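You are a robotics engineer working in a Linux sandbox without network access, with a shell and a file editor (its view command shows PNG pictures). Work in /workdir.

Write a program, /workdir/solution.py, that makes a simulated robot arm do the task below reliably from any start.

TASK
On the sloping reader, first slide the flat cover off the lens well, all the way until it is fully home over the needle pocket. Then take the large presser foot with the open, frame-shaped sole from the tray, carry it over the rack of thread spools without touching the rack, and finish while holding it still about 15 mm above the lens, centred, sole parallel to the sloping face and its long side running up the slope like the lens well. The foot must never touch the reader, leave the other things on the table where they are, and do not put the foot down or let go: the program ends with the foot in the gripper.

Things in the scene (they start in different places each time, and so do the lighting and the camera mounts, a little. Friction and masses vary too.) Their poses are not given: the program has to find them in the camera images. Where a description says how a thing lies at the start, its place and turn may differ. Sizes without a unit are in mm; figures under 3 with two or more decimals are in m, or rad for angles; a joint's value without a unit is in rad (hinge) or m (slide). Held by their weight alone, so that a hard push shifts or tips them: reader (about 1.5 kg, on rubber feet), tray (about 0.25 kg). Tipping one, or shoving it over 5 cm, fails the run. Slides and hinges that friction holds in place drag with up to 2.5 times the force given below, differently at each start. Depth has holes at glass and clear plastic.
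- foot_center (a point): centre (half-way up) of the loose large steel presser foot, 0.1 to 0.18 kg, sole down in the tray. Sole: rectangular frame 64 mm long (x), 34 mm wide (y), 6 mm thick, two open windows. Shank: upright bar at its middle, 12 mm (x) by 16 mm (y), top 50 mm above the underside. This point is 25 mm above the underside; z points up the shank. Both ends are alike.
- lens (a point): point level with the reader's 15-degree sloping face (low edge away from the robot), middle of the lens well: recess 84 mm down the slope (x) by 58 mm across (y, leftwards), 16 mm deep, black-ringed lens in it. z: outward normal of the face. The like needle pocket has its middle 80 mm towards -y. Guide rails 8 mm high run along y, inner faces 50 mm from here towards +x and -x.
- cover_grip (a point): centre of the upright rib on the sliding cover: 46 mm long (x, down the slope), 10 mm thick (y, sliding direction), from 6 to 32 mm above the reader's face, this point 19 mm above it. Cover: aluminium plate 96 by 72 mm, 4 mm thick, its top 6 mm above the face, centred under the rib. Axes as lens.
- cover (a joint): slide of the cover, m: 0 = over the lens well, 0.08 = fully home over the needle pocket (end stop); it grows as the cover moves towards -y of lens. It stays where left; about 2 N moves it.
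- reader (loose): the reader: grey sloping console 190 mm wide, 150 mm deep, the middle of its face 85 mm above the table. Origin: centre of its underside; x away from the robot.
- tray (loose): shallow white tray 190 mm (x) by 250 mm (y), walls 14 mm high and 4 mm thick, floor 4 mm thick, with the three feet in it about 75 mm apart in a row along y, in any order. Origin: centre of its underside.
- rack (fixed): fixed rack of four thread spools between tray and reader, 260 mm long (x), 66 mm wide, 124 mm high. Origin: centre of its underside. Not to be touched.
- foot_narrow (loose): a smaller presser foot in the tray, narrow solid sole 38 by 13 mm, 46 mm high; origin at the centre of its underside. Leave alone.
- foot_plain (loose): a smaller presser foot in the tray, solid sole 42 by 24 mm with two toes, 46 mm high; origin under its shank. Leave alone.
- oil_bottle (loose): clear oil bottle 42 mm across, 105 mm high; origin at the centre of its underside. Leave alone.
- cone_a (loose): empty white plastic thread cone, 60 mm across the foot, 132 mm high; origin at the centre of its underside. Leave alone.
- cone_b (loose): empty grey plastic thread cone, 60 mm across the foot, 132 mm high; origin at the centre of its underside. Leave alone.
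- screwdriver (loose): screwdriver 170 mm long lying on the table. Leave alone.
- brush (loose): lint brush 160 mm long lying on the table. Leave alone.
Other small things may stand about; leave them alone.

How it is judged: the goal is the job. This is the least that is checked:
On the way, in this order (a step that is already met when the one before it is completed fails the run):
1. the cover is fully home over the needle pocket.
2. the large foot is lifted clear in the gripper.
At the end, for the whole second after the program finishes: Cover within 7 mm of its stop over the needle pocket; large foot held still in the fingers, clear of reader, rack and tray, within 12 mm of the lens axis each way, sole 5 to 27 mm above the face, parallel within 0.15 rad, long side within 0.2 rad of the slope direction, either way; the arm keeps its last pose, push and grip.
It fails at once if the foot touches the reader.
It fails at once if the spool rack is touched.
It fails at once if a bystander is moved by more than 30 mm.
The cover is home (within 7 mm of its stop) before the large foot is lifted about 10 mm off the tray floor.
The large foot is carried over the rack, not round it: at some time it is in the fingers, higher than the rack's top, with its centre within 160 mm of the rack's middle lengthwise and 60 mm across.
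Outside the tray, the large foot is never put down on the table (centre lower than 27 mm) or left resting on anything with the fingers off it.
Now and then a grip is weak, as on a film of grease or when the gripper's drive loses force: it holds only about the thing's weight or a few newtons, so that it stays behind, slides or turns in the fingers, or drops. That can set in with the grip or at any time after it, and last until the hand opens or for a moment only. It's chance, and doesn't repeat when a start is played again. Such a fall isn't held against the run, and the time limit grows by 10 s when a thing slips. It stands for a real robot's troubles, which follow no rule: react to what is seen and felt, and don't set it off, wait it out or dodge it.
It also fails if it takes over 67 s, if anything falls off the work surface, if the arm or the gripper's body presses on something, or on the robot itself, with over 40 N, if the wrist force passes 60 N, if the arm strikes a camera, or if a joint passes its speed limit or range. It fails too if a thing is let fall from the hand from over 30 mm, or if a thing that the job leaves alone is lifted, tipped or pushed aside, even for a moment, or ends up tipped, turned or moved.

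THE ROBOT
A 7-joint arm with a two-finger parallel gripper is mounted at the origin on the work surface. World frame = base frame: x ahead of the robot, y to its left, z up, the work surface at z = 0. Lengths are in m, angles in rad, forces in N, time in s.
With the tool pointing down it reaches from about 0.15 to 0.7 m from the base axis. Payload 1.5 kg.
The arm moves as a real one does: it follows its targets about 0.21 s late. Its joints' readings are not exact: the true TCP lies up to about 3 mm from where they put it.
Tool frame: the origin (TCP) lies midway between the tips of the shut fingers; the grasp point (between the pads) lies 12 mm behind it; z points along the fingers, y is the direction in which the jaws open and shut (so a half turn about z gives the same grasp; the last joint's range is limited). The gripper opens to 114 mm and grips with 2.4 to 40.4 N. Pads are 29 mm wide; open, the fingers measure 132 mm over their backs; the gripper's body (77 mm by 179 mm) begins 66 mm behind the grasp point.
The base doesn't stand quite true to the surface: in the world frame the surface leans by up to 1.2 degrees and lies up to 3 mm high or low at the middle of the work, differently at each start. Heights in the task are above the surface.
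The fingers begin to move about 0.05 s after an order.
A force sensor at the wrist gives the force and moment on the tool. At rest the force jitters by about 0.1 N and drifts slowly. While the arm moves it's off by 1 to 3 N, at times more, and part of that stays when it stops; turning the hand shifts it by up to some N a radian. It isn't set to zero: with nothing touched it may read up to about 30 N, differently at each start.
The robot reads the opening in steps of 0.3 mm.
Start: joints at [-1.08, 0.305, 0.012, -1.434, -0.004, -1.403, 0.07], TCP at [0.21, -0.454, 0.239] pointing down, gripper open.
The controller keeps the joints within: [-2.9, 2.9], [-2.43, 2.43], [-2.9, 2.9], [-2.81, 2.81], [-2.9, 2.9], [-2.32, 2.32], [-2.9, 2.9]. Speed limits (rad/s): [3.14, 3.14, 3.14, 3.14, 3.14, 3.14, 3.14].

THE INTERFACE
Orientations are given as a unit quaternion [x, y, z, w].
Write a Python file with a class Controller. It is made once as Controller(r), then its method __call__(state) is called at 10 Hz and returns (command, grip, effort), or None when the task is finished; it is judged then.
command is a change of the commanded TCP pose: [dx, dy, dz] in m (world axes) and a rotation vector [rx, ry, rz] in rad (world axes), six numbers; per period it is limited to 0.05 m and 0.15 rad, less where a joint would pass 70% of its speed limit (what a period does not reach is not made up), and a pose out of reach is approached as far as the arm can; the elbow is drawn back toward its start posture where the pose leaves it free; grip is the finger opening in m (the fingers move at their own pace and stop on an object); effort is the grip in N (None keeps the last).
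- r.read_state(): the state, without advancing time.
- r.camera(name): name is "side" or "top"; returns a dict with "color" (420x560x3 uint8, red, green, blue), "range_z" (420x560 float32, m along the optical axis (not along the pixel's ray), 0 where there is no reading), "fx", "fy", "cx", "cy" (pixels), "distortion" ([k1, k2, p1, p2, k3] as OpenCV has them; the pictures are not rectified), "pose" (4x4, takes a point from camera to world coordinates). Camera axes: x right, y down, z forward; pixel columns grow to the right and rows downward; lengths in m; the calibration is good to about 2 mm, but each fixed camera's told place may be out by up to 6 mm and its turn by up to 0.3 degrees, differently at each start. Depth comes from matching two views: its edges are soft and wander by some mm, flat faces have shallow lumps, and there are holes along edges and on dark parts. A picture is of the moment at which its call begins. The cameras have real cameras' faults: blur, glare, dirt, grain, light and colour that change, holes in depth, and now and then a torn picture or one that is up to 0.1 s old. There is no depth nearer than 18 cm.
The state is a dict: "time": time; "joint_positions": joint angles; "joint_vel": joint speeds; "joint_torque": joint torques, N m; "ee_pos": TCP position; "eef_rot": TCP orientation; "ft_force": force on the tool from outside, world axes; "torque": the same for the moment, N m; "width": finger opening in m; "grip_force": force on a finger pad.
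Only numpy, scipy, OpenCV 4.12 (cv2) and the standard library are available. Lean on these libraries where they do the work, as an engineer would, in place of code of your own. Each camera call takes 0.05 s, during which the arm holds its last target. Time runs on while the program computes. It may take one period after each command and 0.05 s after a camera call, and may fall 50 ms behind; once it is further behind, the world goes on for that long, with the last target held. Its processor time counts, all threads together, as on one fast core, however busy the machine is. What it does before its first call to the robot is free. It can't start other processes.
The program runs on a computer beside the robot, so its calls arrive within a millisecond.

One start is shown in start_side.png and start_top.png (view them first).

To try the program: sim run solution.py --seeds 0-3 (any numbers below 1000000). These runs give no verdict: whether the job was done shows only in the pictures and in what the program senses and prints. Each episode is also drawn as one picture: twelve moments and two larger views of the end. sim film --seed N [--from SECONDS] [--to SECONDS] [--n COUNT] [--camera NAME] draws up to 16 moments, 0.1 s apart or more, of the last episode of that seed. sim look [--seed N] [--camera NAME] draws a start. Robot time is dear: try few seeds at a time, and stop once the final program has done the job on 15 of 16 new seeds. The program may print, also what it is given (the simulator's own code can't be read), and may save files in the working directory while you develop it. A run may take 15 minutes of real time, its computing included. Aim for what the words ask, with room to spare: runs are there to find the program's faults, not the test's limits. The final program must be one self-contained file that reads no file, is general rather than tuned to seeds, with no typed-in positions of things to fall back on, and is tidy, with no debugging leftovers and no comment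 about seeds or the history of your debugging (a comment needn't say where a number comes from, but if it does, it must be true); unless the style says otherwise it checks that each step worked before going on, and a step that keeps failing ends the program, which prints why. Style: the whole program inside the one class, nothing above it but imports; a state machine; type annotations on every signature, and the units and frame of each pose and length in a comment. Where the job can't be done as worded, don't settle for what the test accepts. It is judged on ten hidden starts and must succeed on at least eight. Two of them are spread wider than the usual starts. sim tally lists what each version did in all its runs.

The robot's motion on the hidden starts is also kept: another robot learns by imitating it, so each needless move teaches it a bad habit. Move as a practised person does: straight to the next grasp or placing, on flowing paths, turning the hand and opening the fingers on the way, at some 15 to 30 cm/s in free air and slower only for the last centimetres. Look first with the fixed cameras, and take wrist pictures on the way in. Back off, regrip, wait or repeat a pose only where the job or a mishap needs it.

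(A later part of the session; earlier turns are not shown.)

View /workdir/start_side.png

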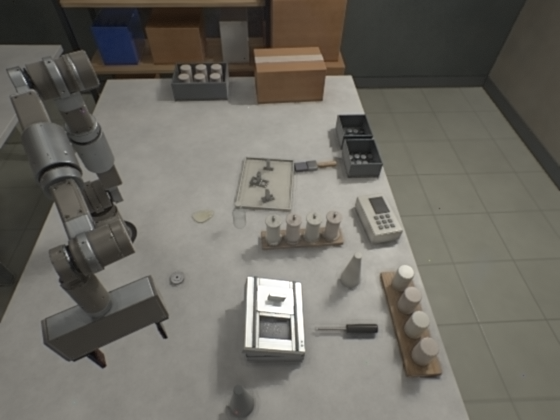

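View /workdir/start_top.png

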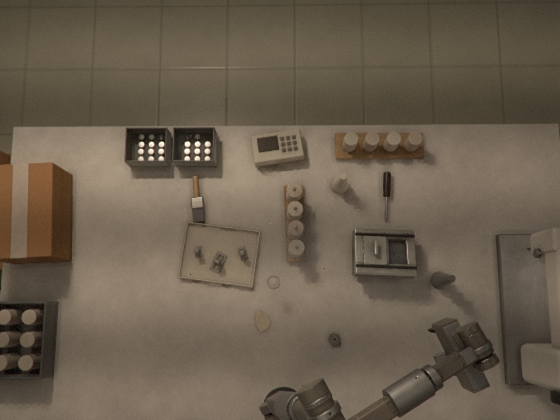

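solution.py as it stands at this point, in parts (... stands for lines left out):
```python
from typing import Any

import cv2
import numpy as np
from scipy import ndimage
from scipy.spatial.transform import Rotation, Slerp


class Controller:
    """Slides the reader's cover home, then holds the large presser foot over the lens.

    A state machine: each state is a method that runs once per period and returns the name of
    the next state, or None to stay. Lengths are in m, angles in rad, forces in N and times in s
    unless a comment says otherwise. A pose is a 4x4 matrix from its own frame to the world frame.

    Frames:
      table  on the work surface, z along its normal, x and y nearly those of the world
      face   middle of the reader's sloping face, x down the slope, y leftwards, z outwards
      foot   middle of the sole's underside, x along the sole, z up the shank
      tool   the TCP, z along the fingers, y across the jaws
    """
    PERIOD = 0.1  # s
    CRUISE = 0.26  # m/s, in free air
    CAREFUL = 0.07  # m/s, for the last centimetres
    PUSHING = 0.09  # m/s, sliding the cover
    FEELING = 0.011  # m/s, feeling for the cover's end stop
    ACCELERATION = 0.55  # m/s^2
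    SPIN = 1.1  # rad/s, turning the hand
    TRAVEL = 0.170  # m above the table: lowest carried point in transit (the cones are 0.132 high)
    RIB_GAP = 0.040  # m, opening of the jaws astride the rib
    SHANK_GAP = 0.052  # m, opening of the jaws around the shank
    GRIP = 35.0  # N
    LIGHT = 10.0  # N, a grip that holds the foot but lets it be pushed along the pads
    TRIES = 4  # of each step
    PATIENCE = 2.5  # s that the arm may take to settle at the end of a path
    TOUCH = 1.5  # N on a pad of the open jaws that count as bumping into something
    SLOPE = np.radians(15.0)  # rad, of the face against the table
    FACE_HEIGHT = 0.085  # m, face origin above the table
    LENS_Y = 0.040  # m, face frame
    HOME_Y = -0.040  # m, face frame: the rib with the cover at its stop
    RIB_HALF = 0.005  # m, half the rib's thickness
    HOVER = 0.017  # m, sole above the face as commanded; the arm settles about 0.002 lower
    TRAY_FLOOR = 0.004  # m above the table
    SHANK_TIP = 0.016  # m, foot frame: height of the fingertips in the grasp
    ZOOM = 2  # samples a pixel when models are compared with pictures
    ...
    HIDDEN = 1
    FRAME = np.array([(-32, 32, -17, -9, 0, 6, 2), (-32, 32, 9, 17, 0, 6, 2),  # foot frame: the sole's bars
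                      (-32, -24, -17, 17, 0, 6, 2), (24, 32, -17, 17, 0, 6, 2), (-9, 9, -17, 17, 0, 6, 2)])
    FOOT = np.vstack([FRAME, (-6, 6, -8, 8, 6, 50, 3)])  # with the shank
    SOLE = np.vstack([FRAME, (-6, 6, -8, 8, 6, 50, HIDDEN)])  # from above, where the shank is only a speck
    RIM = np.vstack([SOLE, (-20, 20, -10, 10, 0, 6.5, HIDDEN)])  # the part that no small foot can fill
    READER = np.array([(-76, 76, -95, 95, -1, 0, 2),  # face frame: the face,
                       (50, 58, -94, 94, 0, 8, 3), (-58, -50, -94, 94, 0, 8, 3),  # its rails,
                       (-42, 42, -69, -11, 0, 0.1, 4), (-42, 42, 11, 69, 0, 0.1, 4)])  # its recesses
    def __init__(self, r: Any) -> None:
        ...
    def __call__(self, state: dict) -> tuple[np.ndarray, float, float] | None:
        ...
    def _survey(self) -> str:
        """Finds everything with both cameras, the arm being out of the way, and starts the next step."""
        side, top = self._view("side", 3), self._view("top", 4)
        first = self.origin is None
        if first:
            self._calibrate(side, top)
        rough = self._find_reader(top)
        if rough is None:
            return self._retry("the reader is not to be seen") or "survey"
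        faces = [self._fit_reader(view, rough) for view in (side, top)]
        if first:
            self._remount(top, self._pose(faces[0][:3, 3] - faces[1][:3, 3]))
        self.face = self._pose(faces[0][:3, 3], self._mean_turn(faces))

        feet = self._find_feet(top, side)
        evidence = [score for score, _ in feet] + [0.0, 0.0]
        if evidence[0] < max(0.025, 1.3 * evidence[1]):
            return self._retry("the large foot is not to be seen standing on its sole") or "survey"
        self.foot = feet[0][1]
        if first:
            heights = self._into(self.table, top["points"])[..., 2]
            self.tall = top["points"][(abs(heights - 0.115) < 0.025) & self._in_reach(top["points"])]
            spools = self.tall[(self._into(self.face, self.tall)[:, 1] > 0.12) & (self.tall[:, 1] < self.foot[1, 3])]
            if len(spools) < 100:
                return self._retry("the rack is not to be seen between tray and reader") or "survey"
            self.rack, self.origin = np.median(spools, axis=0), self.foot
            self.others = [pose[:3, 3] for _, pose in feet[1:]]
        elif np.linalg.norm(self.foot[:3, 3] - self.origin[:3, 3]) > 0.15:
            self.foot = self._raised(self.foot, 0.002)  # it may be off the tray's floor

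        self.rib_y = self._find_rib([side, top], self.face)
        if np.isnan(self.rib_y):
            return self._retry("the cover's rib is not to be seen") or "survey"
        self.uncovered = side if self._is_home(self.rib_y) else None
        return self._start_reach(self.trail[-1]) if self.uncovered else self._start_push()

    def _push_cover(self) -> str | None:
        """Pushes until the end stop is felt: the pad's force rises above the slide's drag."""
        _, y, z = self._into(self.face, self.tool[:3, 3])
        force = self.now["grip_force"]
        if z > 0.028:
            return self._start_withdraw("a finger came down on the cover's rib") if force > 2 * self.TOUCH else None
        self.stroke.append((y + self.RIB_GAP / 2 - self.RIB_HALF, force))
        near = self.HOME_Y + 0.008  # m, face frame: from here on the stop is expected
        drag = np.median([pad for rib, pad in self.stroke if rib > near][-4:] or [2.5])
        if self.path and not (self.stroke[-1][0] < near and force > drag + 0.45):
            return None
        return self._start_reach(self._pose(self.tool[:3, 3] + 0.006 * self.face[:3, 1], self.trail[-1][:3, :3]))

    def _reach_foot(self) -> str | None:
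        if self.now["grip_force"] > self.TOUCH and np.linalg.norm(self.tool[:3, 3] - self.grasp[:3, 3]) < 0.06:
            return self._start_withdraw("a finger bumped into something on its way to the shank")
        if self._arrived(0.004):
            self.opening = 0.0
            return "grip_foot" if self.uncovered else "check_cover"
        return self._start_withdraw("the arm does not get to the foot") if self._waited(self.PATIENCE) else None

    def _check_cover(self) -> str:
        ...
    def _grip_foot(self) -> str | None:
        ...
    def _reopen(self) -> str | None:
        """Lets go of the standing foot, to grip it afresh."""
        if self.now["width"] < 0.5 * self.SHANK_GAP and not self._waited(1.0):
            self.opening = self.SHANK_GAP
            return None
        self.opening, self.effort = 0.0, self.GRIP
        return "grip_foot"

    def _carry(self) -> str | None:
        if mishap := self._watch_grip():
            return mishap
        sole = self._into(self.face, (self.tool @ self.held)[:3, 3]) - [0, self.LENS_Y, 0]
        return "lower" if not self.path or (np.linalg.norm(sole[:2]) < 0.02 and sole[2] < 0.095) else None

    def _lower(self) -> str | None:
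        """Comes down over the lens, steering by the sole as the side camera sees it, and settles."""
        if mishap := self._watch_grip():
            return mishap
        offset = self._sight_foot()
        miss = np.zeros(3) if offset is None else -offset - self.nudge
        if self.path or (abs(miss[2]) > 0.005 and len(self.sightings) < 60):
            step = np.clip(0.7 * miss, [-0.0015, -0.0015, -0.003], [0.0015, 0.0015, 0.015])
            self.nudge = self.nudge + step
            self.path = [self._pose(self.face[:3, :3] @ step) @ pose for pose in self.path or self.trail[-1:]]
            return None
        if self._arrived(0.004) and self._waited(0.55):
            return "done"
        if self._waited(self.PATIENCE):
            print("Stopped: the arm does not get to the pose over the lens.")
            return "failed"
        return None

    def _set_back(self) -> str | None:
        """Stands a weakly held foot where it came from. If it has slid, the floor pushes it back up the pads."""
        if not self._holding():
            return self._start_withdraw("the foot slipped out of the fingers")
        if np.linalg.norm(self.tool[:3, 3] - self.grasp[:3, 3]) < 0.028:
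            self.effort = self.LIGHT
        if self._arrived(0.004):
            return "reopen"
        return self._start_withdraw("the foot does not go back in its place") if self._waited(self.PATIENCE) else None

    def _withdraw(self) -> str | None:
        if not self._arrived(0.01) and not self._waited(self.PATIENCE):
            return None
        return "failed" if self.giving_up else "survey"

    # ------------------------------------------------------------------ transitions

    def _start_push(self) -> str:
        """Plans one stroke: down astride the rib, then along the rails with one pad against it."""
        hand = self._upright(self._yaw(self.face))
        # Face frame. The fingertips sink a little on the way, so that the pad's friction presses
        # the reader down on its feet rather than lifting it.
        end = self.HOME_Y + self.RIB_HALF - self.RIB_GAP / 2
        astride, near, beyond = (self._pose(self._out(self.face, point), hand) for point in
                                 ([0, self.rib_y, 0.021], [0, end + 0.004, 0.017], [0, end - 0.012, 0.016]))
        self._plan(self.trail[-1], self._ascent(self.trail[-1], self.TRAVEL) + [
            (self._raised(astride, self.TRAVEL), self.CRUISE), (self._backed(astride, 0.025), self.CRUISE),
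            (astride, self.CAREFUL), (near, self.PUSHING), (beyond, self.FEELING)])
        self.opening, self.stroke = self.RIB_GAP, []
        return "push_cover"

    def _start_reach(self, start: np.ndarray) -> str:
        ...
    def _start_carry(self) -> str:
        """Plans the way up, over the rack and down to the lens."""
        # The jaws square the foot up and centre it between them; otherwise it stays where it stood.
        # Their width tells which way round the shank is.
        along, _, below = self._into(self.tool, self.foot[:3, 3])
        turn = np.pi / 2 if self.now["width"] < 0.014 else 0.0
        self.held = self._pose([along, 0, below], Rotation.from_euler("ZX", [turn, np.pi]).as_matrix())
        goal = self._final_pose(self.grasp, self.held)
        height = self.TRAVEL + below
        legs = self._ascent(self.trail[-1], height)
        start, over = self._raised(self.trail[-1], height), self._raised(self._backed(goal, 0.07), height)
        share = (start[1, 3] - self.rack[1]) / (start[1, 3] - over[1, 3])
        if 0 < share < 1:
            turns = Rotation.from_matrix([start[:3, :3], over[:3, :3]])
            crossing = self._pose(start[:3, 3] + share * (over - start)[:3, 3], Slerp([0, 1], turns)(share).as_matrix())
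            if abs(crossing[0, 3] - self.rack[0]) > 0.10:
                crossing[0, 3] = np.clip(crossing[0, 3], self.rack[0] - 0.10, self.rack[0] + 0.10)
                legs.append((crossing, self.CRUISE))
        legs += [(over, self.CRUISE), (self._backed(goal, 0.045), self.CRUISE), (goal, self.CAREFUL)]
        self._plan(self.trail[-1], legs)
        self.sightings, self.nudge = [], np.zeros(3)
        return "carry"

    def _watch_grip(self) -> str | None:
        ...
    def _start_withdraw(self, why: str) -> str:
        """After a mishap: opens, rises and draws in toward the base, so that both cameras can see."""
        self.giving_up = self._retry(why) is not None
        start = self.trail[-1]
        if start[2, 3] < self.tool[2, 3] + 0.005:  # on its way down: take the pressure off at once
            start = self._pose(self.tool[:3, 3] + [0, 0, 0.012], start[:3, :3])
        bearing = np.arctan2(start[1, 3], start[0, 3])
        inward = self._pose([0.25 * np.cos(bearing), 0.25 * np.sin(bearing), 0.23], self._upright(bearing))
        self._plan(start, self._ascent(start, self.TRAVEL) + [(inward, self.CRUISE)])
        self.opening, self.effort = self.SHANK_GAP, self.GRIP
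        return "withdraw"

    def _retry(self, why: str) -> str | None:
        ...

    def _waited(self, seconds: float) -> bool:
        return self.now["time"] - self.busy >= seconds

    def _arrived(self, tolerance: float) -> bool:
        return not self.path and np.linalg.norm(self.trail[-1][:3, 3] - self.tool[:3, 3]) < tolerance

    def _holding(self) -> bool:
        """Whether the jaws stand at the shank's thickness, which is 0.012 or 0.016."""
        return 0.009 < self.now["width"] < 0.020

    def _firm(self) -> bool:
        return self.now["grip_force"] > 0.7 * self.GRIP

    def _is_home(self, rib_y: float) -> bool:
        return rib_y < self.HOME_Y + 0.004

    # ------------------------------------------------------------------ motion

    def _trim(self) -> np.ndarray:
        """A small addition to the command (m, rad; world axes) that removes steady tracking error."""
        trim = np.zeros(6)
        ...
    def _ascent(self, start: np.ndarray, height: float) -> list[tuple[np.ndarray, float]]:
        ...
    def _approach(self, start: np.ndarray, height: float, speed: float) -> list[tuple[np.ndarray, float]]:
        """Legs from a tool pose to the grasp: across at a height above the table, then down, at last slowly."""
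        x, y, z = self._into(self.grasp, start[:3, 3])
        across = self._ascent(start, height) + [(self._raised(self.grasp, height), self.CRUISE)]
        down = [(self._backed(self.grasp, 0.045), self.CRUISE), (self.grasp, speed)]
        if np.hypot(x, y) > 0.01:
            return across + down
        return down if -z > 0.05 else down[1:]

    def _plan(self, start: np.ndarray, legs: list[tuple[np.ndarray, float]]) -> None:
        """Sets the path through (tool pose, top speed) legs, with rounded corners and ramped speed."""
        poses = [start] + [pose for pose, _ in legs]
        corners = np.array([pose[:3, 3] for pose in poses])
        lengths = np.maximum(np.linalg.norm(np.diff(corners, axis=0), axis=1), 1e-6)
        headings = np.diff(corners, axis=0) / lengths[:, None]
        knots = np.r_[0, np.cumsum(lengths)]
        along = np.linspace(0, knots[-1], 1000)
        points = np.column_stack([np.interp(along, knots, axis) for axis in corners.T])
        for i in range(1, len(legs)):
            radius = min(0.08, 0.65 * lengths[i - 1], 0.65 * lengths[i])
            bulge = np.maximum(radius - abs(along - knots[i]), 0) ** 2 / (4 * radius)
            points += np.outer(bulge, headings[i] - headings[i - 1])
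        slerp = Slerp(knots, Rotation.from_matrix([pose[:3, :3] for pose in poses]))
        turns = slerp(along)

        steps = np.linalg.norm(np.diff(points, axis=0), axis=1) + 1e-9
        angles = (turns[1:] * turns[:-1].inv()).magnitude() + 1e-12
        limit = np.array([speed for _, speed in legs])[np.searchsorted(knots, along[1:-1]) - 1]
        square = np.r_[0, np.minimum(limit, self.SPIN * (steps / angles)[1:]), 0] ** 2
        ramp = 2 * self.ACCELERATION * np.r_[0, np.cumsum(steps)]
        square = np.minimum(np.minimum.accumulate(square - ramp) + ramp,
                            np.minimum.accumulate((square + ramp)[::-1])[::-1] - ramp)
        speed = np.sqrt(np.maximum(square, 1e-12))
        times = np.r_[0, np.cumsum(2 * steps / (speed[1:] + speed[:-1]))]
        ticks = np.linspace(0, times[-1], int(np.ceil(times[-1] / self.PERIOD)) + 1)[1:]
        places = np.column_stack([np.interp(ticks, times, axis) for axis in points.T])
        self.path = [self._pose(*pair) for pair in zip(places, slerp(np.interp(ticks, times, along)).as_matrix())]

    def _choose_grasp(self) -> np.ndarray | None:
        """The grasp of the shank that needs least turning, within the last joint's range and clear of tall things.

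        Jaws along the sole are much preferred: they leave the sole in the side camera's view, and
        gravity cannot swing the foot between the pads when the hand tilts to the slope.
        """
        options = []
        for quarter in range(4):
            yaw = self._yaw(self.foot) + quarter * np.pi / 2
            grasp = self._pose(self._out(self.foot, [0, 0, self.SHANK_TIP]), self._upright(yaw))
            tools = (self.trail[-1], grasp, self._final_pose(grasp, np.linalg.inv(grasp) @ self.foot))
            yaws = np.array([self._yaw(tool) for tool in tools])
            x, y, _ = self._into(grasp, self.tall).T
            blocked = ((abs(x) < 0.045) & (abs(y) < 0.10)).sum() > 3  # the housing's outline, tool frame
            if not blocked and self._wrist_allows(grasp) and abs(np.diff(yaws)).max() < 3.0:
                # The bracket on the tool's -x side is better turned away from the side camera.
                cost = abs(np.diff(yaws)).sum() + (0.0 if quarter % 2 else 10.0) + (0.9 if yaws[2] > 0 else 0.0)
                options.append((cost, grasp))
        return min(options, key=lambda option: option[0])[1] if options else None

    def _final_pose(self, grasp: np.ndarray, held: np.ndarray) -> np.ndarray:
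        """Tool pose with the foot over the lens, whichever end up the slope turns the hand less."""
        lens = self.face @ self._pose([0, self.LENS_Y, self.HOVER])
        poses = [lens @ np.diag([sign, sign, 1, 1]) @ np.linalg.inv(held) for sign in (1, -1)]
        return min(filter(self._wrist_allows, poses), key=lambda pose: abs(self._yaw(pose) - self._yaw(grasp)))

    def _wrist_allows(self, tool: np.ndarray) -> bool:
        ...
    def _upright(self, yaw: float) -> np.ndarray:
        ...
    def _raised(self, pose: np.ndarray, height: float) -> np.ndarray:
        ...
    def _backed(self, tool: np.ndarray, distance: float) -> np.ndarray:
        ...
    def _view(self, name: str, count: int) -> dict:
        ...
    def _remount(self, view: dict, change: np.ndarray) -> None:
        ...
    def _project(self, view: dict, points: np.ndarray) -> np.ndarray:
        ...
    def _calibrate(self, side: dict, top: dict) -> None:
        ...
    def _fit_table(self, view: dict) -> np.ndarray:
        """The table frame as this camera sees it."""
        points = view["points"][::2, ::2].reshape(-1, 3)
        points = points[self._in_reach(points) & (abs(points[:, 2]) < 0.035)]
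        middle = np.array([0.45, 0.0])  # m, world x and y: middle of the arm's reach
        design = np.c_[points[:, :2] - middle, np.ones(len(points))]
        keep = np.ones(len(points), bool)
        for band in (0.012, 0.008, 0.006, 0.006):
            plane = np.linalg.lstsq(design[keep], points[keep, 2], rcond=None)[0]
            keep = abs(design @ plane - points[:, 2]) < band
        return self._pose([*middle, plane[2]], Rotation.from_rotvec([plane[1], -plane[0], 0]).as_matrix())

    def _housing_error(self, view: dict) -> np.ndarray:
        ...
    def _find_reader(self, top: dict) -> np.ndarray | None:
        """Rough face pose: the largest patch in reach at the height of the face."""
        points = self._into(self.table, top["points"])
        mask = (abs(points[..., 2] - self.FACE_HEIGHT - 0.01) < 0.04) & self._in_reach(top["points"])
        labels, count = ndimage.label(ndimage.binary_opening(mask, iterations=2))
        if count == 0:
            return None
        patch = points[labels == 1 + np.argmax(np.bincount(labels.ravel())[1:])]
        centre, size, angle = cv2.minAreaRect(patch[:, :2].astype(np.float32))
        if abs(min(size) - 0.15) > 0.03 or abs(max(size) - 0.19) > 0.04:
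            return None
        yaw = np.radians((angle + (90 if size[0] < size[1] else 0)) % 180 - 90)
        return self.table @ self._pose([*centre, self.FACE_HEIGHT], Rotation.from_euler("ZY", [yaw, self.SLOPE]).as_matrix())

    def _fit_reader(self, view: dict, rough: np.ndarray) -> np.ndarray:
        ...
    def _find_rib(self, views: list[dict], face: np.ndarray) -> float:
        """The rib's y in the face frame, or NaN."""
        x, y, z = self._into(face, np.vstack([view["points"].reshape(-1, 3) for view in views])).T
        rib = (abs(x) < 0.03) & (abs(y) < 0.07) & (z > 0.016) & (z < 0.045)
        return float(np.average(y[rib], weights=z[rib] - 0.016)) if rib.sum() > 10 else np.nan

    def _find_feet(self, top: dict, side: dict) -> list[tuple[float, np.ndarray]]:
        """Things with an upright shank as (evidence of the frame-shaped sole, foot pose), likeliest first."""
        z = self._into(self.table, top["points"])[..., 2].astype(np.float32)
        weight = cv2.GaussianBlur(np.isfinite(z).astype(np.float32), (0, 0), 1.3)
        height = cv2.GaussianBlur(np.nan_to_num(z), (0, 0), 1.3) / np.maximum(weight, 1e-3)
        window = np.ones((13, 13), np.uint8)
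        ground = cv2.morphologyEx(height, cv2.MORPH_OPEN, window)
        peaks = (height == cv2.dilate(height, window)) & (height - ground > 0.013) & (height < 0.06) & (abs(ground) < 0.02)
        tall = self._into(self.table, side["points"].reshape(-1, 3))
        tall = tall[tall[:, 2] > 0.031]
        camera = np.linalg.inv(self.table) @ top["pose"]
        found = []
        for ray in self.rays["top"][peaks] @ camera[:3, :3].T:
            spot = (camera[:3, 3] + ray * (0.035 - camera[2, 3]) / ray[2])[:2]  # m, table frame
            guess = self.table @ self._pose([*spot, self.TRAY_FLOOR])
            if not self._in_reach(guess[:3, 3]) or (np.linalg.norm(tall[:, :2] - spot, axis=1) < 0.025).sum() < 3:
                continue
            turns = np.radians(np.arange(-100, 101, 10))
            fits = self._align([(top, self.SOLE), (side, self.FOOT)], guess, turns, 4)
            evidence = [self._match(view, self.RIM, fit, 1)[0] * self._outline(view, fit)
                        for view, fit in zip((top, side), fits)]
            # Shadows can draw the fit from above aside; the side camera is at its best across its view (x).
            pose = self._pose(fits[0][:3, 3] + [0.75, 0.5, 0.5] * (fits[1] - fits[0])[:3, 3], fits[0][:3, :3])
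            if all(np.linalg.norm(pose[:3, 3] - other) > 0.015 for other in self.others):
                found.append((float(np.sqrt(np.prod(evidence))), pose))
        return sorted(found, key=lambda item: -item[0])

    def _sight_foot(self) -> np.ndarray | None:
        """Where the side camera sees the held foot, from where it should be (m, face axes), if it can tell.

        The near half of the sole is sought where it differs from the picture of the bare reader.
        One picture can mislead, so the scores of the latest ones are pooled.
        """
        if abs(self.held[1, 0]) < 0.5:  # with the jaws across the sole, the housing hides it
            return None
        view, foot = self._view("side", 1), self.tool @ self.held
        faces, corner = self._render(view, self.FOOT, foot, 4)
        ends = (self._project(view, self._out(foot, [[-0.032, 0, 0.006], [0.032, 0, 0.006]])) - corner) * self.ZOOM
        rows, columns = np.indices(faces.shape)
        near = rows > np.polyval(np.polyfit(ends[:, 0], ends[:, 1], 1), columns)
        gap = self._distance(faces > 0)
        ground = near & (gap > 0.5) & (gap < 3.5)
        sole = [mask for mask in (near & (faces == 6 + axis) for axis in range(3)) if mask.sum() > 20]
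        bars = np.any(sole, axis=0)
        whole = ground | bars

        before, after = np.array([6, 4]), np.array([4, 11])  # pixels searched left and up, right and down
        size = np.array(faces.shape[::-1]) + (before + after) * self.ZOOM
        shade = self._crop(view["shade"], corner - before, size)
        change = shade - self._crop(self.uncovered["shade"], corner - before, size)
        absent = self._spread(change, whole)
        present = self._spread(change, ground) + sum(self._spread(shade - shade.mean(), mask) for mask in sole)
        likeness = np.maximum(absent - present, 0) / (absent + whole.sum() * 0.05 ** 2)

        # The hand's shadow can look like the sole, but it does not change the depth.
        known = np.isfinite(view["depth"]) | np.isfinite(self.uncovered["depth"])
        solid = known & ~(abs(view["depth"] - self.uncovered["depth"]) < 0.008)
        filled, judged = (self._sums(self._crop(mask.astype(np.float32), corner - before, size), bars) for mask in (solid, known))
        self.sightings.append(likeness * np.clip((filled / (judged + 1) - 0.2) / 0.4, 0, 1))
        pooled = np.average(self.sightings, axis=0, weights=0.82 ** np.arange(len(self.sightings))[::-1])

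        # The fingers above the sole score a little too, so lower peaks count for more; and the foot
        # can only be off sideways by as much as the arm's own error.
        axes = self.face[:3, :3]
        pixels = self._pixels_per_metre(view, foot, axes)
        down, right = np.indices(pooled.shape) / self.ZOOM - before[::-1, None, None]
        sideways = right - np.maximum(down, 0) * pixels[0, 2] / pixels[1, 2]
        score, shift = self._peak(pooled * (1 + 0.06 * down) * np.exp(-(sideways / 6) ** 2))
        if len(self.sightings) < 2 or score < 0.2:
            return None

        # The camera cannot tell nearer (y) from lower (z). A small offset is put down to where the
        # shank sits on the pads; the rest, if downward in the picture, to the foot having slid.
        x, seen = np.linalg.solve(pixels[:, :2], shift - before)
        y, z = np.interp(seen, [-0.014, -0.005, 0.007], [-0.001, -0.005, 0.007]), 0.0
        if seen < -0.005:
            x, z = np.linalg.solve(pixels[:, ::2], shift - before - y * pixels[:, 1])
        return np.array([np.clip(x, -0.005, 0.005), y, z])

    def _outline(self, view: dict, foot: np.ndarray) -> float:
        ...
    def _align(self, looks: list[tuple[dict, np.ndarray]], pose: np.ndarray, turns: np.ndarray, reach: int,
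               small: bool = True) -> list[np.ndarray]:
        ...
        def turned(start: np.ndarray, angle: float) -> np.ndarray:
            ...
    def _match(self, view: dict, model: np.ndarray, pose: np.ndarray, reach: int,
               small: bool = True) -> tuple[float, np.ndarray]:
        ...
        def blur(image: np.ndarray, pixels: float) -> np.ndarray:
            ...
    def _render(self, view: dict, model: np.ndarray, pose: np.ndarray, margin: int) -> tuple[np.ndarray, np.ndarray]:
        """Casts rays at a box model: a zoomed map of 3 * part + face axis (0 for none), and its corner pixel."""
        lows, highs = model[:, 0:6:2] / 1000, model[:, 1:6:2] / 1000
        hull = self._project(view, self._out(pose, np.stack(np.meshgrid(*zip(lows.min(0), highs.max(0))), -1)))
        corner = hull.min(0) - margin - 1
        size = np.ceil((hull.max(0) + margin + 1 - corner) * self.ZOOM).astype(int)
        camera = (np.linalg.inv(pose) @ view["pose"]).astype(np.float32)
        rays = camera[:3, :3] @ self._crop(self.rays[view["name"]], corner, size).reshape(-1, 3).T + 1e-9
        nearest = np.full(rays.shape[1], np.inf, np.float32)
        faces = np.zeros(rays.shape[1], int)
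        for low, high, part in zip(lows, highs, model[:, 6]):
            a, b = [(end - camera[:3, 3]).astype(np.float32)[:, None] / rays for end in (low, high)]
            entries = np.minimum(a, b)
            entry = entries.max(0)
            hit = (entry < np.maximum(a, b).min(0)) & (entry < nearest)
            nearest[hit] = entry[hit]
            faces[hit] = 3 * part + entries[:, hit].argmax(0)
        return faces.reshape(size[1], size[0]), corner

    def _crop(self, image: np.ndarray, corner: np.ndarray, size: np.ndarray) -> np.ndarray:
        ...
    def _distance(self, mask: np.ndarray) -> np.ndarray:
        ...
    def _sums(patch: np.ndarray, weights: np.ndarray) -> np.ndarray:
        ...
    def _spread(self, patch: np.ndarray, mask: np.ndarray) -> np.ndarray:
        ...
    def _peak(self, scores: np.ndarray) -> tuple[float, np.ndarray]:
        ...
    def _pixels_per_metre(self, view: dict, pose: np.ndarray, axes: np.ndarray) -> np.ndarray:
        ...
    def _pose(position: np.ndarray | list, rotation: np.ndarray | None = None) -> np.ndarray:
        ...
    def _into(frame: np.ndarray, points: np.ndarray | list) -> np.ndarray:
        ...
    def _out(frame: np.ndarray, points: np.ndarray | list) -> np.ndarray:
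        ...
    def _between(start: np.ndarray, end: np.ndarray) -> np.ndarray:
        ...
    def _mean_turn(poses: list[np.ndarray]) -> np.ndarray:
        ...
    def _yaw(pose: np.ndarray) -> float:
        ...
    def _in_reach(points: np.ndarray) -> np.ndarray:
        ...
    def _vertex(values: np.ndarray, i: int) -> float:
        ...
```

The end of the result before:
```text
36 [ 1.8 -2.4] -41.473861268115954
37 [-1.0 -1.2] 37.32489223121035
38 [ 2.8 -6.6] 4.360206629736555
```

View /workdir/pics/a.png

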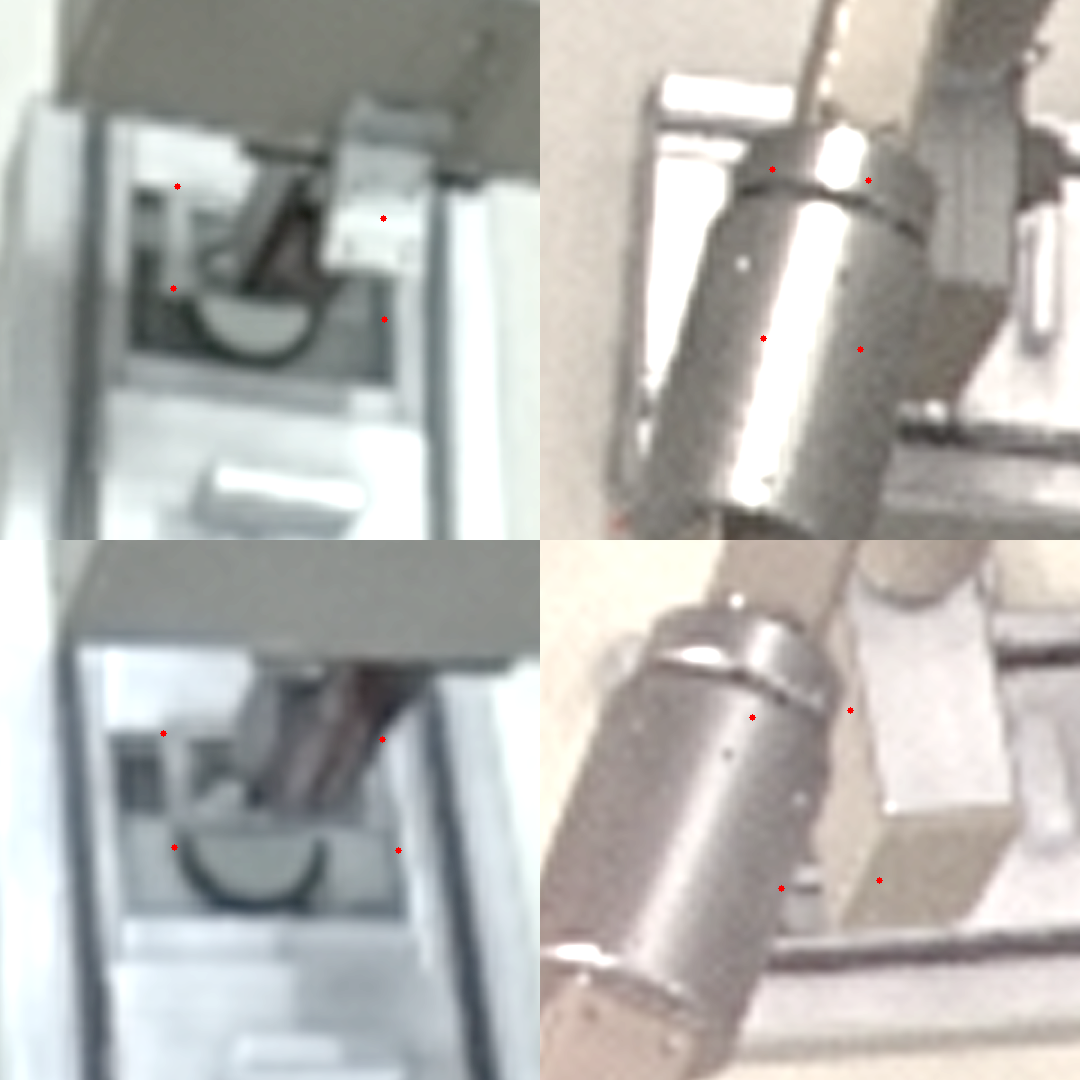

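```bash
cd /workdir && python3 - <<'E'
s=open('solution.py').read()
def rep(a,b,n=1):
    global s
    assert s.count(a)==n,(a,s.count(a))
    s=s.replace(a,b)
rep("from typing import Any\n","from operator import itemgetter\nfrom typing import Any\n")
rep('''        x, seen = np.linalg.solve(pixels[:, :2], shift - before)
        y, z = np.interp(seen, [-0.014, -0.005, 0.007], [-0.001, -0.005, 0.007]), 0.0
        if seen < -0.005:
            x, z = np.linalg.solve(pixels[:, ::2], shift - before - y * pixels[:, 1])
        return np.array([np.clip(x, -0.005, 0.005), y, z])
''','''        # In y the sighting is hardly surer than the grasp, so it is only partly believed.
        x, seen = np.linalg.solve(pixels[:, :2], shift - before)  # m, face axes, supposing no slide
        y, z = np.interp(seen, [-0.014, -0.005, 0.010], [-0.001, -0.005, 0.010]), 0.0
        if seen < -0.005:
            x, z = np.linalg.solve(pixels[:, ::2], shift - before - y * pixels[:, 1])
        return np.array([np.clip(x, -0.005, 0.005), 0.6 * y, z])
''')
rep("key=lambda option: option[0]","key=itemgetter(0)")
rep("sorted(found, key=lambda item: -item[0])","sorted(found, key=itemgetter(0), reverse=True)")
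rep('''        return min(filter(self._wrist_allows, poses), key=lambda pose: abs(self._yaw(pose) - self._yaw(grasp)))
''','''        options = [(abs(self._yaw(pose) - self._yaw(grasp)), pose) for pose in poses if self._wrist_allows(pose)]
        return min(options, key=itemgetter(0))[1]
''')
rep('''        return self.table @ self._pose([*centre, self.FACE_HEIGHT], Rotation.from_euler("ZY", [yaw, self.SLOPE]).as_matrix())
''','''        turn = Rotation.from_euler("ZY", [yaw, self.SLOPE]).as_matrix()
        return self.table @ self._pose([*centre, self.FACE_HEIGHT], turn)
''')
rep('''        peaks = (height == cv2.dilate(height, window)) & (height - ground > 0.013) & (height < 0.06) & (abs(ground) < 0.02)
        tall = self._into(self.table, side["points"].reshape(-1, 3))
        tall = tall[tall[:, 2] > 0.031]
        camera = np.linalg.inv(self.table) @ top["pose"]
''','''        peaks = (height == cv2.dilate(height, window)) & (height - ground > 0.013)
        peaks &= (height < 0.06) & (abs(ground) < 0.02)
        tall = self._into(self.table, side["points"].reshape(-1, 3))  # m, table frame
        tall = tall[tall[:, 2] > 0.031]
        camera = np.linalg.inv(self.table) @ top["pose"]  # camera frame to table frame
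''')
rep('''        filled, judged = (self._sums(self._crop(mask.astype(np.float32), corner - before, size), bars) for mask in (solid, known))
''','''        filled, judged = (self._sums(self._crop(mask.astype(np.float32), corner - before, size), bars)
                          for mask in (solid, known))
''')
# units and frames
rep('''    unless a comment says otherwise. A pose is a 4x4 matrix from its own frame to the world frame.
''','''    unless a comment says otherwise. A pose is a 4x4 matrix (m) from its own frame to the world
    frame, and a point is in the world frame, unless a comment names another.
''')
rep('''            heights = self._into(self.table, top["points"])[..., 2]
''','''            heights = self._into(self.table, top["points"])[..., 2]  # m above the table
''')
rep('''            spools = self.tall[(self._into(self.face, self.tall)[:, 1] > 0.12) & (self.tall[:, 1] < self.foot[1, 3])]
''','''            beside = self._into(self.face, self.tall)[:, 1] > 0.12  # m, face frame: left of the reader
            spools = self.tall[beside & (self.tall[:, 1] < self.foot[1, 3])]
''')
rep('''        _, y, z = self._into(self.face, self.tool[:3, 3])
''','''        _, y, z = self._into(self.face, self.tool[:3, 3])  # m, face frame: the fingertips
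''')
rep('''        return self._start_reach(self._pose(self.tool[:3, 3] + 0.006 * self.face[:3, 1], self.trail[-1][:3, :3]))
''','''        clear = self.tool[:3, 3] + 0.006 * self.face[:3, 1]  # m, world frame: the pad just off the rib
        return self._start_reach(self._pose(clear, self.trail[-1][:3, :3]))
''')
rep('''        if self.now["grip_force"] > self.TOUCH and np.linalg.norm(self.tool[:3, 3] - self.grasp[:3, 3]) < 0.06:
''','''        """Goes to the shank with the jaws open, and closes them on arriving."""
        if self.now["grip_force"] > self.TOUCH and self._near_grasp(0.06):
''')
rep('''        if np.linalg.norm(self.tool[:3, 3] - self.grasp[:3, 3]) < 0.028:
''','''        if self._near_grasp(0.028):
''')
rep('''    def _holding(self)''','''    def _near_grasp(self, distance: float) -> bool:
        return np.linalg.norm(self.grasp[:3, 3] - self.tool[:3, 3]) < distance

    def _holding(self)''')
rep('''    def _carry(self) -> str | None:
''','''    def _carry(self) -> str | None:
        """Carries the foot over the rack until it is above the lens."""
''')
rep('''[:3, 3]) - [0, self.LENS_Y, 0]
''','''[:3, 3]) - [0, self.LENS_Y, 0]  # m, face axes, from the lens
''')
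rep('''        miss = np.zeros(3) if offset is None else -offset - self.nudge
''','''        miss = np.zeros(3) if offset is None else -offset - self.nudge  # m, face axes: still to correct
''')
rep('''    def _withdraw(self) -> str | None:
''','''    def _withdraw(self) -> str | None:
        """Gets out of the cameras' way, then looks again."""
''')
rep('''        # Face frame. The fingertips sink a little on the way, so that the pad's friction presses
        # the reader down on its feet rather than lifting it.
''','''        # Points in m, face frame. The fingertips sink a little on the way, so that the pad's friction
        # presses the reader down on its feet rather than lifting it.
''')
rep('''        along, _, below = self._into(self.tool, self.foot[:3, 3])
''','''        along, _, below = self._into(self.tool, self.foot[:3, 3])  # m, tool frame
''')
rep('''        height = self.TRAVEL + below
''','''        height = self.TRAVEL + below  # m, TCP above the table
''')
rep('''            if abs(crossing[0, 3] - self.rack[0]) > 0.10:
''','''            if abs(crossing[0, 3] - self.rack[0]) > 0.10:  # m, world x: the straight way would miss the rack
''')
rep('''        inward = self._pose([0.25 * np.cos(bearing), 0.25 * np.sin(bearing), 0.23], self._upright(bearing))
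''','''        place = [0.25 * np.cos(bearing), 0.25 * np.sin(bearing), 0.23]  # m, world frame
        inward = self._pose(place, self._upright(bearing))
''')
rep('''which is 0.012 or 0.016."""''','''which is 0.012 or 0.016 m."""''')
rep('''    def _is_home(self, rib_y: float) -> bool:
''','''    def _is_home(self, rib_y: float) -> bool:
        """Whether a rib at this y (m, face frame) puts the cover at its stop."""
''')
rep('''        x, y, z = self._into(self.grasp, start[:3, 3])
''','''        x, y, z = self._into(self.grasp, start[:3, 3])  # m, tool frame at the grasp
''')
rep('''        corners = np.array([pose[:3, 3] for pose in poses])
''','''        corners = np.array([pose[:3, 3] for pose in poses])  # m, world frame
''')
rep('''        along = np.linspace(0, knots[-1], 1000)
''','''        along = np.linspace(0, knots[-1], 1000)  # m from the start, along the legs
''')
rep('''            radius = min(0.08, 0.65 * lengths[i - 1], 0.65 * lengths[i])
''','''            radius = min(0.08, 0.65 * lengths[i - 1], 0.65 * lengths[i])  # m of each leg that is rounded
''')
rep('''        square = np.r_[0, np.minimum(limit, self.SPIN * (steps / angles)[1:]), 0] ** 2
''','''        square = np.r_[0, np.minimum(limit, self.SPIN * (steps / angles)[1:]), 0] ** 2  # speed squared, (m/s)^2
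''')
rep('''  # the housing's outline, tool frame''','''  # m, tool frame: the housing's outline''')
rep('''        points = self._into(self.table, top["points"])
''','''        points = self._into(self.table, top["points"])  # m, table frame
''')
rep('''        if abs(min(size) - 0.15) > 0.03 or abs(max(size) - 0.19) > 0.04:
''','''        if abs(min(size) - 0.15) > 0.03 or abs(max(size) - 0.19) > 0.04:  # m: the reader's depth and width
''')
rep('''        """The rib's y in the face frame, or NaN."""''','''        """The rib's y (m, face frame), or NaN."""''')
rep('''        z = self._into(self.table, top["points"])[..., 2].astype(np.float32)
''','''        z = self._into(self.table, top["points"])[..., 2].astype(np.float32)  # m above the table
''')
rep('''        for band in (0.012, 0.008, 0.006, 0.006):
''','''        for band in (0.012, 0.008, 0.006, 0.006):  # m from the plane
''')
rep('''        ends = (self._project(view, self._out(foot, [[-0.032, 0, 0.006], [0.032, 0, 0.006]])) - corner) * self.ZOOM
''','''        spine = [[-0.032, 0, 0.006], [0.032, 0, 0.006]]  # m, foot frame: the sole's middle line
        ends = (self._project(view, self._out(foot, spine)) - corner) * self.ZOOM
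''')
rep('''        lows, highs = model[:, 0:6:2] / 1000, model[:, 1:6:2] / 1000
''','''        lows, highs = model[:, 0:6:2] / 1000, model[:, 1:6:2] / 1000  # m, the model's frame
''')
rep('''        camera = (np.linalg.inv(pose) @ view["pose"]).astype(np.float32)
''','''        camera = (np.linalg.inv(pose) @ view["pose"]).astype(np.float32)  # camera frame to the model's frame
''')
open('solution.py','w').write(s)
E
awk 'length>120{print FILENAME": "FNR": "length}' solution.py; python3 -m pyflakes solution.py 2>&1 | head; sed -n 1,345p solution.py
```

```text
solution.py: 203: 121
from operator import itemgetter
from typing import Any

import cv2
import numpy as np
from scipy import ndimage
from scipy.spatial.transform import Rotation, Slerp


class Controller:
    """Slides the reader's cover home, then holds the large presser foot over the lens.

    A state machine: each state is a method that runs once per period and returns the name of
    the next state, or None to stay. Lengths are in m, angles in rad, forces in N and times in s
    unless a comment says otherwise. A pose is a 4x4 matrix (m) from its own frame to the world
    frame, and a point is in the world frame, unless a comment names another.

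    Frames:
      table  on the work surface, z along its normal, x and y nearly those of the world
      face   middle of the reader's sloping face, x down the slope, y leftwards, z outwards
      foot   middle of the sole's underside, x along the sole, z up the shank
      tool   the TCP, z along the fingers, y across the jaws
    """

    PERIOD = 0.1  # s
    CRUISE = 0.26  # m/s, in free air
    CAREFUL = 0.07  # m/s, for the last centimetres
    PUSHING = 0.09  # m/s, sliding the cover
    FEELING = 0.011  # m/s, feeling for the cover's end stop
    ACCELERATION = 0.55  # m/s^2
    SPIN = 1.1  # rad/s, turning the hand
    TRAVEL = 0.170  # m above the table: lowest carried point in transit (the cones are 0.132 high)
    RIB_GAP = 0.040  # m, opening of the jaws astride the rib
    SHANK_GAP = 0.052  # m, opening of the jaws around the shank
    GRIP = 35.0  # N
    LIGHT = 10.0  # N, a grip that holds the foot but lets it be pushed along the pads
    TRIES = 4  # of each step
    PATIENCE = 2.5  # s that the arm may take to settle at the end of a path
    TOUCH = 1.5  # N on a pad of the open jaws that count as bumping into something

    SLOPE = np.radians(15.0)  # rad, of the face against the table
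    FACE_HEIGHT = 0.085  # m, face origin above the table
    LENS_Y = 0.040  # m, face frame
    HOME_Y = -0.040  # m, face frame: the rib with the cover at its stop
    RIB_HALF = 0.005  # m, half the rib's thickness
    HOVER = 0.017  # m, sole above the face as commanded; the arm settles about 0.002 lower
    TRAY_FLOOR = 0.004  # m above the table
    SHANK_TIP = 0.016  # m, foot frame: height of the fingertips in the grasp

    ZOOM = 2  # samples a pixel when models are compared with pictures
    # Box models, one box a row: x from, x to, y from, y to, z from, z to (mm), part number.
    # Part HIDDEN blocks the view, but its own looks are not compared with the picture.
    HIDDEN = 1
    FRAME = np.array([(-32, 32, -17, -9, 0, 6, 2), (-32, 32, 9, 17, 0, 6, 2),  # foot frame: the sole's bars
                      (-32, -24, -17, 17, 0, 6, 2), (24, 32, -17, 17, 0, 6, 2), (-9, 9, -17, 17, 0, 6, 2)])
    FOOT = np.vstack([FRAME, (-6, 6, -8, 8, 6, 50, 3)])  # with the shank
    SOLE = np.vstack([FRAME, (-6, 6, -8, 8, 6, 50, HIDDEN)])  # from above, where the shank is only a speck
    RIM = np.vstack([SOLE, (-20, 20, -10, 10, 0, 6.5, HIDDEN)])  # the part that no small foot can fill
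    READER = np.array([(-76, 76, -95, 95, -1, 0, 2),  # face frame: the face,
                       (50, 58, -94, 94, 0, 8, 3), (-58, -50, -94, 94, 0, 8, 3),  # its rails,
                       (-42, 42, -69, -11, 0, 0.1, 4), (-42, 42, 11, 69, 0, 0.1, 4)])  # its recesses

    def __init__(self, r: Any) -> None:
        cv2.setNumThreads(1)
        self.r = r
        self.state = "survey"
        self.tries: dict[str, int] = {}  # failures so far, by reason
        self.giving_up = False  # whether to stop once the hand has withdrawn
        self.now: dict = {}  # the latest robot state
        self.tool = np.eye(4)  # tool pose as read
        self.trail: list[np.ndarray] = []  # the latest commanded tool poses, newest last
        self.path: list[np.ndarray] = []  # tool poses still to command, one a period
        self.busy = 0.0  # s, when a state last began or the path last moved on
        self.opening = self.RIB_GAP  # m
        self.effort = self.GRIP  # N

        self.rays: dict[str, np.ndarray] = {}  # per camera: each pixel's ray, camera frame, z = 1
        self.mount = {"side": np.eye(4), "top": np.eye(4)}  # per camera: told pose to corrected pose
        self.table = np.eye(4)  # pose of the table frame
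        self.face = np.eye(4)  # pose of the face frame
        self.foot = np.eye(4)  # pose of the foot frame where the foot was last seen at rest
        self.origin: np.ndarray | None = None  # the same at the start, in the tray
        self.others: list[np.ndarray] = []  # m, world frame: where the other shanks stood at the start
        self.rack = np.zeros(3)  # m, world frame: middle of the spool tops
        self.tall = np.zeros((0, 3))  # m, world frame: points high enough for the housing to hit
        self.rib_y = 0.0  # m, face frame
        self.uncovered: dict | None = None  # side view of the reader with its cover seen at home

        self.stroke: list[tuple[float, float]] = []  # rib's y (m, face frame) and pad force (N)
        self.grasp = np.eye(4)  # tool pose for gripping the shank
        self.held = np.eye(4)  # foot frame to tool frame, as gripped
        self.sightings: list[np.ndarray] = []  # per picture: the held sole's score at each shift
        self.nudge = np.zeros(3)  # m, face axes: correction of the final pose so far

    def __call__(self, state: dict) -> tuple[np.ndarray, float, float] | None:
        self.now = state
        self.tool = self._pose(state["ee_pos"], Rotation.from_quat(state["eef_rot"]).as_matrix())
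        self.trail = self.trail or [self.tool] * 7
        following = getattr(self, "_" + self.state)()
        if following or self.path:
            self.busy = state["time"]
        self.state = following or self.state
        if self.state in ("done", "failed"):
            return None
        target = self.path.pop(0) if self.path else self.trail[-1]
        command = self._between(self.trail[-1], target) + self._trim()
        self.trail = self.trail[1:] + [target]
        return command, self.opening, self.effort

    # ------------------------------------------------------------------ states

    def _survey(self) -> str:
        """Finds everything with both cameras, the arm being out of the way, and starts the next step."""
        side, top = self._view("side", 3), self._view("top", 4)
        first = self.origin is None
        if first:
            self._calibrate(side, top)
        rough = self._find_reader(top)
        if rough is None:
            return self._retry("the reader is not to be seen") or "survey"
        faces = [self._fit_reader(view, rough) for view in (side, top)]
        if first:
            self._remount(top, self._pose(faces[0][:3, 3] - faces[1][:3, 3]))
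        self.face = self._pose(faces[0][:3, 3], self._mean_turn(faces))

        feet = self._find_feet(top, side)
        evidence = [score for score, _ in feet] + [0.0, 0.0]
        if evidence[0] < max(0.025, 1.3 * evidence[1]):
            return self._retry("the large foot is not to be seen standing on its sole") or "survey"
        self.foot = feet[0][1]
        if first:
            heights = self._into(self.table, top["points"])[..., 2]  # m above the table
            self.tall = top["points"][(abs(heights - 0.115) < 0.025) & self._in_reach(top["points"])]
            beside = self._into(self.face, self.tall)[:, 1] > 0.12  # m, face frame: left of the reader
            spools = self.tall[beside & (self.tall[:, 1] < self.foot[1, 3])]
            if len(spools) < 100:
                return self._retry("the rack is not to be seen between tray and reader") or "survey"
            self.rack, self.origin = np.median(spools, axis=0), self.foot
            self.others = [pose[:3, 3] for _, pose in feet[1:]]
        elif np.linalg.norm(self.foot[:3, 3] - self.origin[:3, 3]) > 0.15:
            self.foot = self._raised(self.foot, 0.002)  # it may be off the tray's floor

        self.rib_y = self._find_rib([side, top], self.face)
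        if np.isnan(self.rib_y):
            return self._retry("the cover's rib is not to be seen") or "survey"
        self.uncovered = side if self._is_home(self.rib_y) else None
        return self._start_reach(self.trail[-1]) if self.uncovered else self._start_push()

    def _push_cover(self) -> str | None:
        """Pushes until the end stop is felt: the pad's force rises above the slide's drag."""
        _, y, z = self._into(self.face, self.tool[:3, 3])  # m, face frame: the fingertips
        force = self.now["grip_force"]
        if z > 0.028:
            return self._start_withdraw("a finger came down on the cover's rib") if force > 2 * self.TOUCH else None
        self.stroke.append((y + self.RIB_GAP / 2 - self.RIB_HALF, force))
        near = self.HOME_Y + 0.008  # m, face frame: from here on the stop is expected
        drag = np.median([pad for rib, pad in self.stroke if rib > near][-4:] or [2.5])
        if self.path and not (self.stroke[-1][0] < near and force > drag + 0.45):
            return None
        clear = self.tool[:3, 3] + 0.006 * self.face[:3, 1]  # m, world frame: the pad just off the rib
        return self._start_reach(self._pose(clear, self.trail[-1][:3, :3]))

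    def _reach_foot(self) -> str | None:
        """Goes to the shank with the jaws open, and closes them on arriving."""
        if self.now["grip_force"] > self.TOUCH and self._near_grasp(0.06):
            return self._start_withdraw("a finger bumped into something on its way to the shank")
        if self._arrived(0.004):
            self.opening = 0.0
            return "grip_foot" if self.uncovered else "check_cover"
        return self._start_withdraw("the arm does not get to the foot") if self._waited(self.PATIENCE) else None

    def _check_cover(self) -> str:
        """While the jaws close and the arm hides nothing: is the cover home, and where is the reader now?"""
        side = self._view("side", 2)
        face = self._fit_reader(side, self.face)
        if not self._is_home(self._find_rib([side], face)):
            return self._start_withdraw("the cover is not home")
        self.face, self.uncovered = face, side
        return "grip_foot"

    def _grip_foot(self) -> str | None:
        """Lifts only once the jaws are firm on something as thick as the shank."""
        if self._holding() and self._firm():
            return self._start_carry()
        if not self._waited(0.8):
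            return None
        if not self._holding():
            return self._start_withdraw("the jaws did not close on the shank")
        return self._retry("the grip is weak") or "reopen"

    def _reopen(self) -> str | None:
        """Lets go of the standing foot, to grip it afresh."""
        if self.now["width"] < 0.5 * self.SHANK_GAP and not self._waited(1.0):
            self.opening = self.SHANK_GAP
            return None
        self.opening, self.effort = 0.0, self.GRIP
        return "grip_foot"

    def _carry(self) -> str | None:
        """Carries the foot over the rack until it is above the lens."""
        if mishap := self._watch_grip():
            return mishap
        sole = self._into(self.face, (self.tool @ self.held)[:3, 3]) - [0, self.LENS_Y, 0]  # m, face axes, from the lens
        return "lower" if not self.path or (np.linalg.norm(sole[:2]) < 0.02 and sole[2] < 0.095) else None

    def _lower(self) -> str | None:
        """Comes down over the lens, steering by the sole as the side camera sees it, and settles."""
        if mishap := self._watch_grip():
            return mishap
        offset = self._sight_foot()
        miss = np.zeros(3) if offset is None else -offset - self.nudge  # m, face axes: still to correct
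        if self.path or (abs(miss[2]) > 0.005 and len(self.sightings) < 60):
            step = np.clip(0.7 * miss, [-0.0015, -0.0015, -0.003], [0.0015, 0.0015, 0.015])
            self.nudge = self.nudge + step
            self.path = [self._pose(self.face[:3, :3] @ step) @ pose for pose in self.path or self.trail[-1:]]
            return None
        if self._arrived(0.004) and self._waited(0.55):
            return "done"
        if self._waited(self.PATIENCE):
            print("Stopped: the arm does not get to the pose over the lens.")
            return "failed"
        return None

    def _set_back(self) -> str | None:
        """Stands a weakly held foot where it came from. If it has slid, the floor pushes it back up the pads."""
        if not self._holding():
            return self._start_withdraw("the foot slipped out of the fingers")
        if self._near_grasp(0.028):
            self.effort = self.LIGHT
        if self._arrived(0.004):
            return "reopen"
        return self._start_withdraw("the foot does not go back in its place") if self._waited(self.PATIENCE) else None

    def _withdraw(self) -> str | None:
        """Gets out of the cameras' way, then looks again."""
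        if not self._arrived(0.01) and not self._waited(self.PATIENCE):
            return None
        return "failed" if self.giving_up else "survey"

    # ------------------------------------------------------------------ transitions

    def _start_push(self) -> str:
        """Plans one stroke: down astride the rib, then along the rails with one pad against it."""
        hand = self._upright(self._yaw(self.face))
        # Points in m, face frame. The fingertips sink a little on the way, so that the pad's friction
        # presses the reader down on its feet rather than lifting it.
        end = self.HOME_Y + self.RIB_HALF - self.RIB_GAP / 2
        astride, near, beyond = (self._pose(self._out(self.face, point), hand) for point in
                                 ([0, self.rib_y, 0.021], [0, end + 0.004, 0.017], [0, end - 0.012, 0.016]))
        self._plan(self.trail[-1], self._ascent(self.trail[-1], self.TRAVEL) + [
            (self._raised(astride, self.TRAVEL), self.CRUISE), (self._backed(astride, 0.025), self.CRUISE),
            (astride, self.CAREFUL), (near, self.PUSHING), (beyond, self.FEELING)])
        self.opening, self.stroke = self.RIB_GAP, []
        return "push_cover"

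    def _start_reach(self, start: np.ndarray) -> str:
        """Plans the way from a tool pose to the foot, turning the hand on the way."""
        grasp = self._choose_grasp()
        if grasp is None:
            print("Stopped: there is no room for the gripper around the foot.")
            return "failed"
        self.grasp, self.opening = grasp, self.SHANK_GAP
        speed = self.CAREFUL if self.foot is self.origin else self.CAREFUL / 2  # a fallen foot may lie askew
        self._plan(start, self._approach(start, self.TRAVEL, speed))
        return "reach_foot"

    def _start_carry(self) -> str:
        """Plans the way up, over the rack and down to the lens."""
        # The jaws square the foot up and centre it between them; otherwise it stays where it stood.
        # Their width tells which way round the shank is.
        along, _, below = self._into(self.tool, self.foot[:3, 3])  # m, tool frame
        turn = np.pi / 2 if self.now["width"] < 0.014 else 0.0
        self.held = self._pose([along, 0, below], Rotation.from_euler("ZX", [turn, np.pi]).as_matrix())
        goal = self._final_pose(self.grasp, self.held)
        height = self.TRAVEL + below  # m, TCP above the table
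        legs = self._ascent(self.trail[-1], height)
        start, over = self._raised(self.trail[-1], height), self._raised(self._backed(goal, 0.07), height)
        share = (start[1, 3] - self.rack[1]) / (start[1, 3] - over[1, 3])
        if 0 < share < 1:
            turns = Rotation.from_matrix([start[:3, :3], over[:3, :3]])
            crossing = self._pose(start[:3, 3] + share * (over - start)[:3, 3], Slerp([0, 1], turns)(share).as_matrix())
            if abs(crossing[0, 3] - self.rack[0]) > 0.10:  # m, world x: the straight way would miss the rack
                crossing[0, 3] = np.clip(crossing[0, 3], self.rack[0] - 0.10, self.rack[0] + 0.10)
                legs.append((crossing, self.CRUISE))
        legs += [(over, self.CRUISE), (self._backed(goal, 0.045), self.CRUISE), (goal, self.CAREFUL)]
        self._plan(self.trail[-1], legs)
        self.sightings, self.nudge = [], np.zeros(3)
        return "carry"

    def _watch_grip(self) -> str | None:
        """While carrying: starts the remedy if the foot is gone or the grip has gone weak."""
        if not self._holding():
            return self._start_withdraw("the foot slipped out of the fingers")
        if self._firm():
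            return None
        self._plan(self.trail[-1], self._approach(self.trail[-1], self.TRAVEL + self.SHANK_TIP, self.CAREFUL / 2))
        return self._retry("the grip is weak") or "set_back"

    def _start_withdraw(self, why: str) -> str:
        """After a mishap: opens, rises and draws in toward the base, so that both cameras can see."""
        self.giving_up = self._retry(why) is not None
        start = self.trail[-1]
        if start[2, 3] < self.tool[2, 3] + 0.005:  # on its way down: take the pressure off at once
            start = self._pose(self.tool[:3, 3] + [0, 0, 0.012], start[:3, :3])
        bearing = np.arctan2(start[1, 3], start[0, 3])
        place = [0.25 * np.cos(bearing), 0.25 * np.sin(bearing), 0.23]  # m, world frame
        inward = self._pose(place, self._upright(bearing))
        self._plan(start, self._ascent(start, self.TRAVEL) + [(inward, self.CRUISE)])
        self.opening, self.effort = self.SHANK_GAP, self.GRIP
        return "withdraw"

    def _retry(self, why: str) -> str | None:
        """Counts a failure; returns the state "failed" once it has happened too often."""
        self.tries[why] = self.tries.get(why, 0) + 1
        if self.tries[why] < self.TRIES:
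            print(f"Trying again: {why}.")
            return None
        print(f"Stopped after {self.TRIES} tries: {why}.")
        return "failed"

    def _waited(self, seconds: float) -> bool:
        return self.now["time"] - self.busy >= seconds

    def _arrived(self, tolerance: float) -> bool:
        return not self.path and np.linalg.norm(self.trail[-1][:3, 3] - self.tool[:3, 3]) < tolerance

    def _near_grasp(self, distance: float) -> bool:
        return np.linalg.norm(self.grasp[:3, 3] - self.tool[:3, 3]) < distance

    def _holding(self) -> bool:
        """Whether the jaws stand at the shank's thickness, which is 0.012 or 0.016 m."""
        return 0.009 < self.now["width"] < 0.020

    def _firm(self) -> bool:
        return self.now["grip_force"] > 0.7 * self.GRIP

    def _is_home(self, rib_y: float) -> bool:
        """Whether a rib at this y (m, face frame) puts the cover at its stop."""
        return rib_y < self.HOME_Y + 0.004

    # ------------------------------------------------------------------ motion

    def _trim(self) -> np.ndarray:
        """A small addition to the command (m, rad; world axes) that removes steady tracking error."""
        trim = np.zeros(6)
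```

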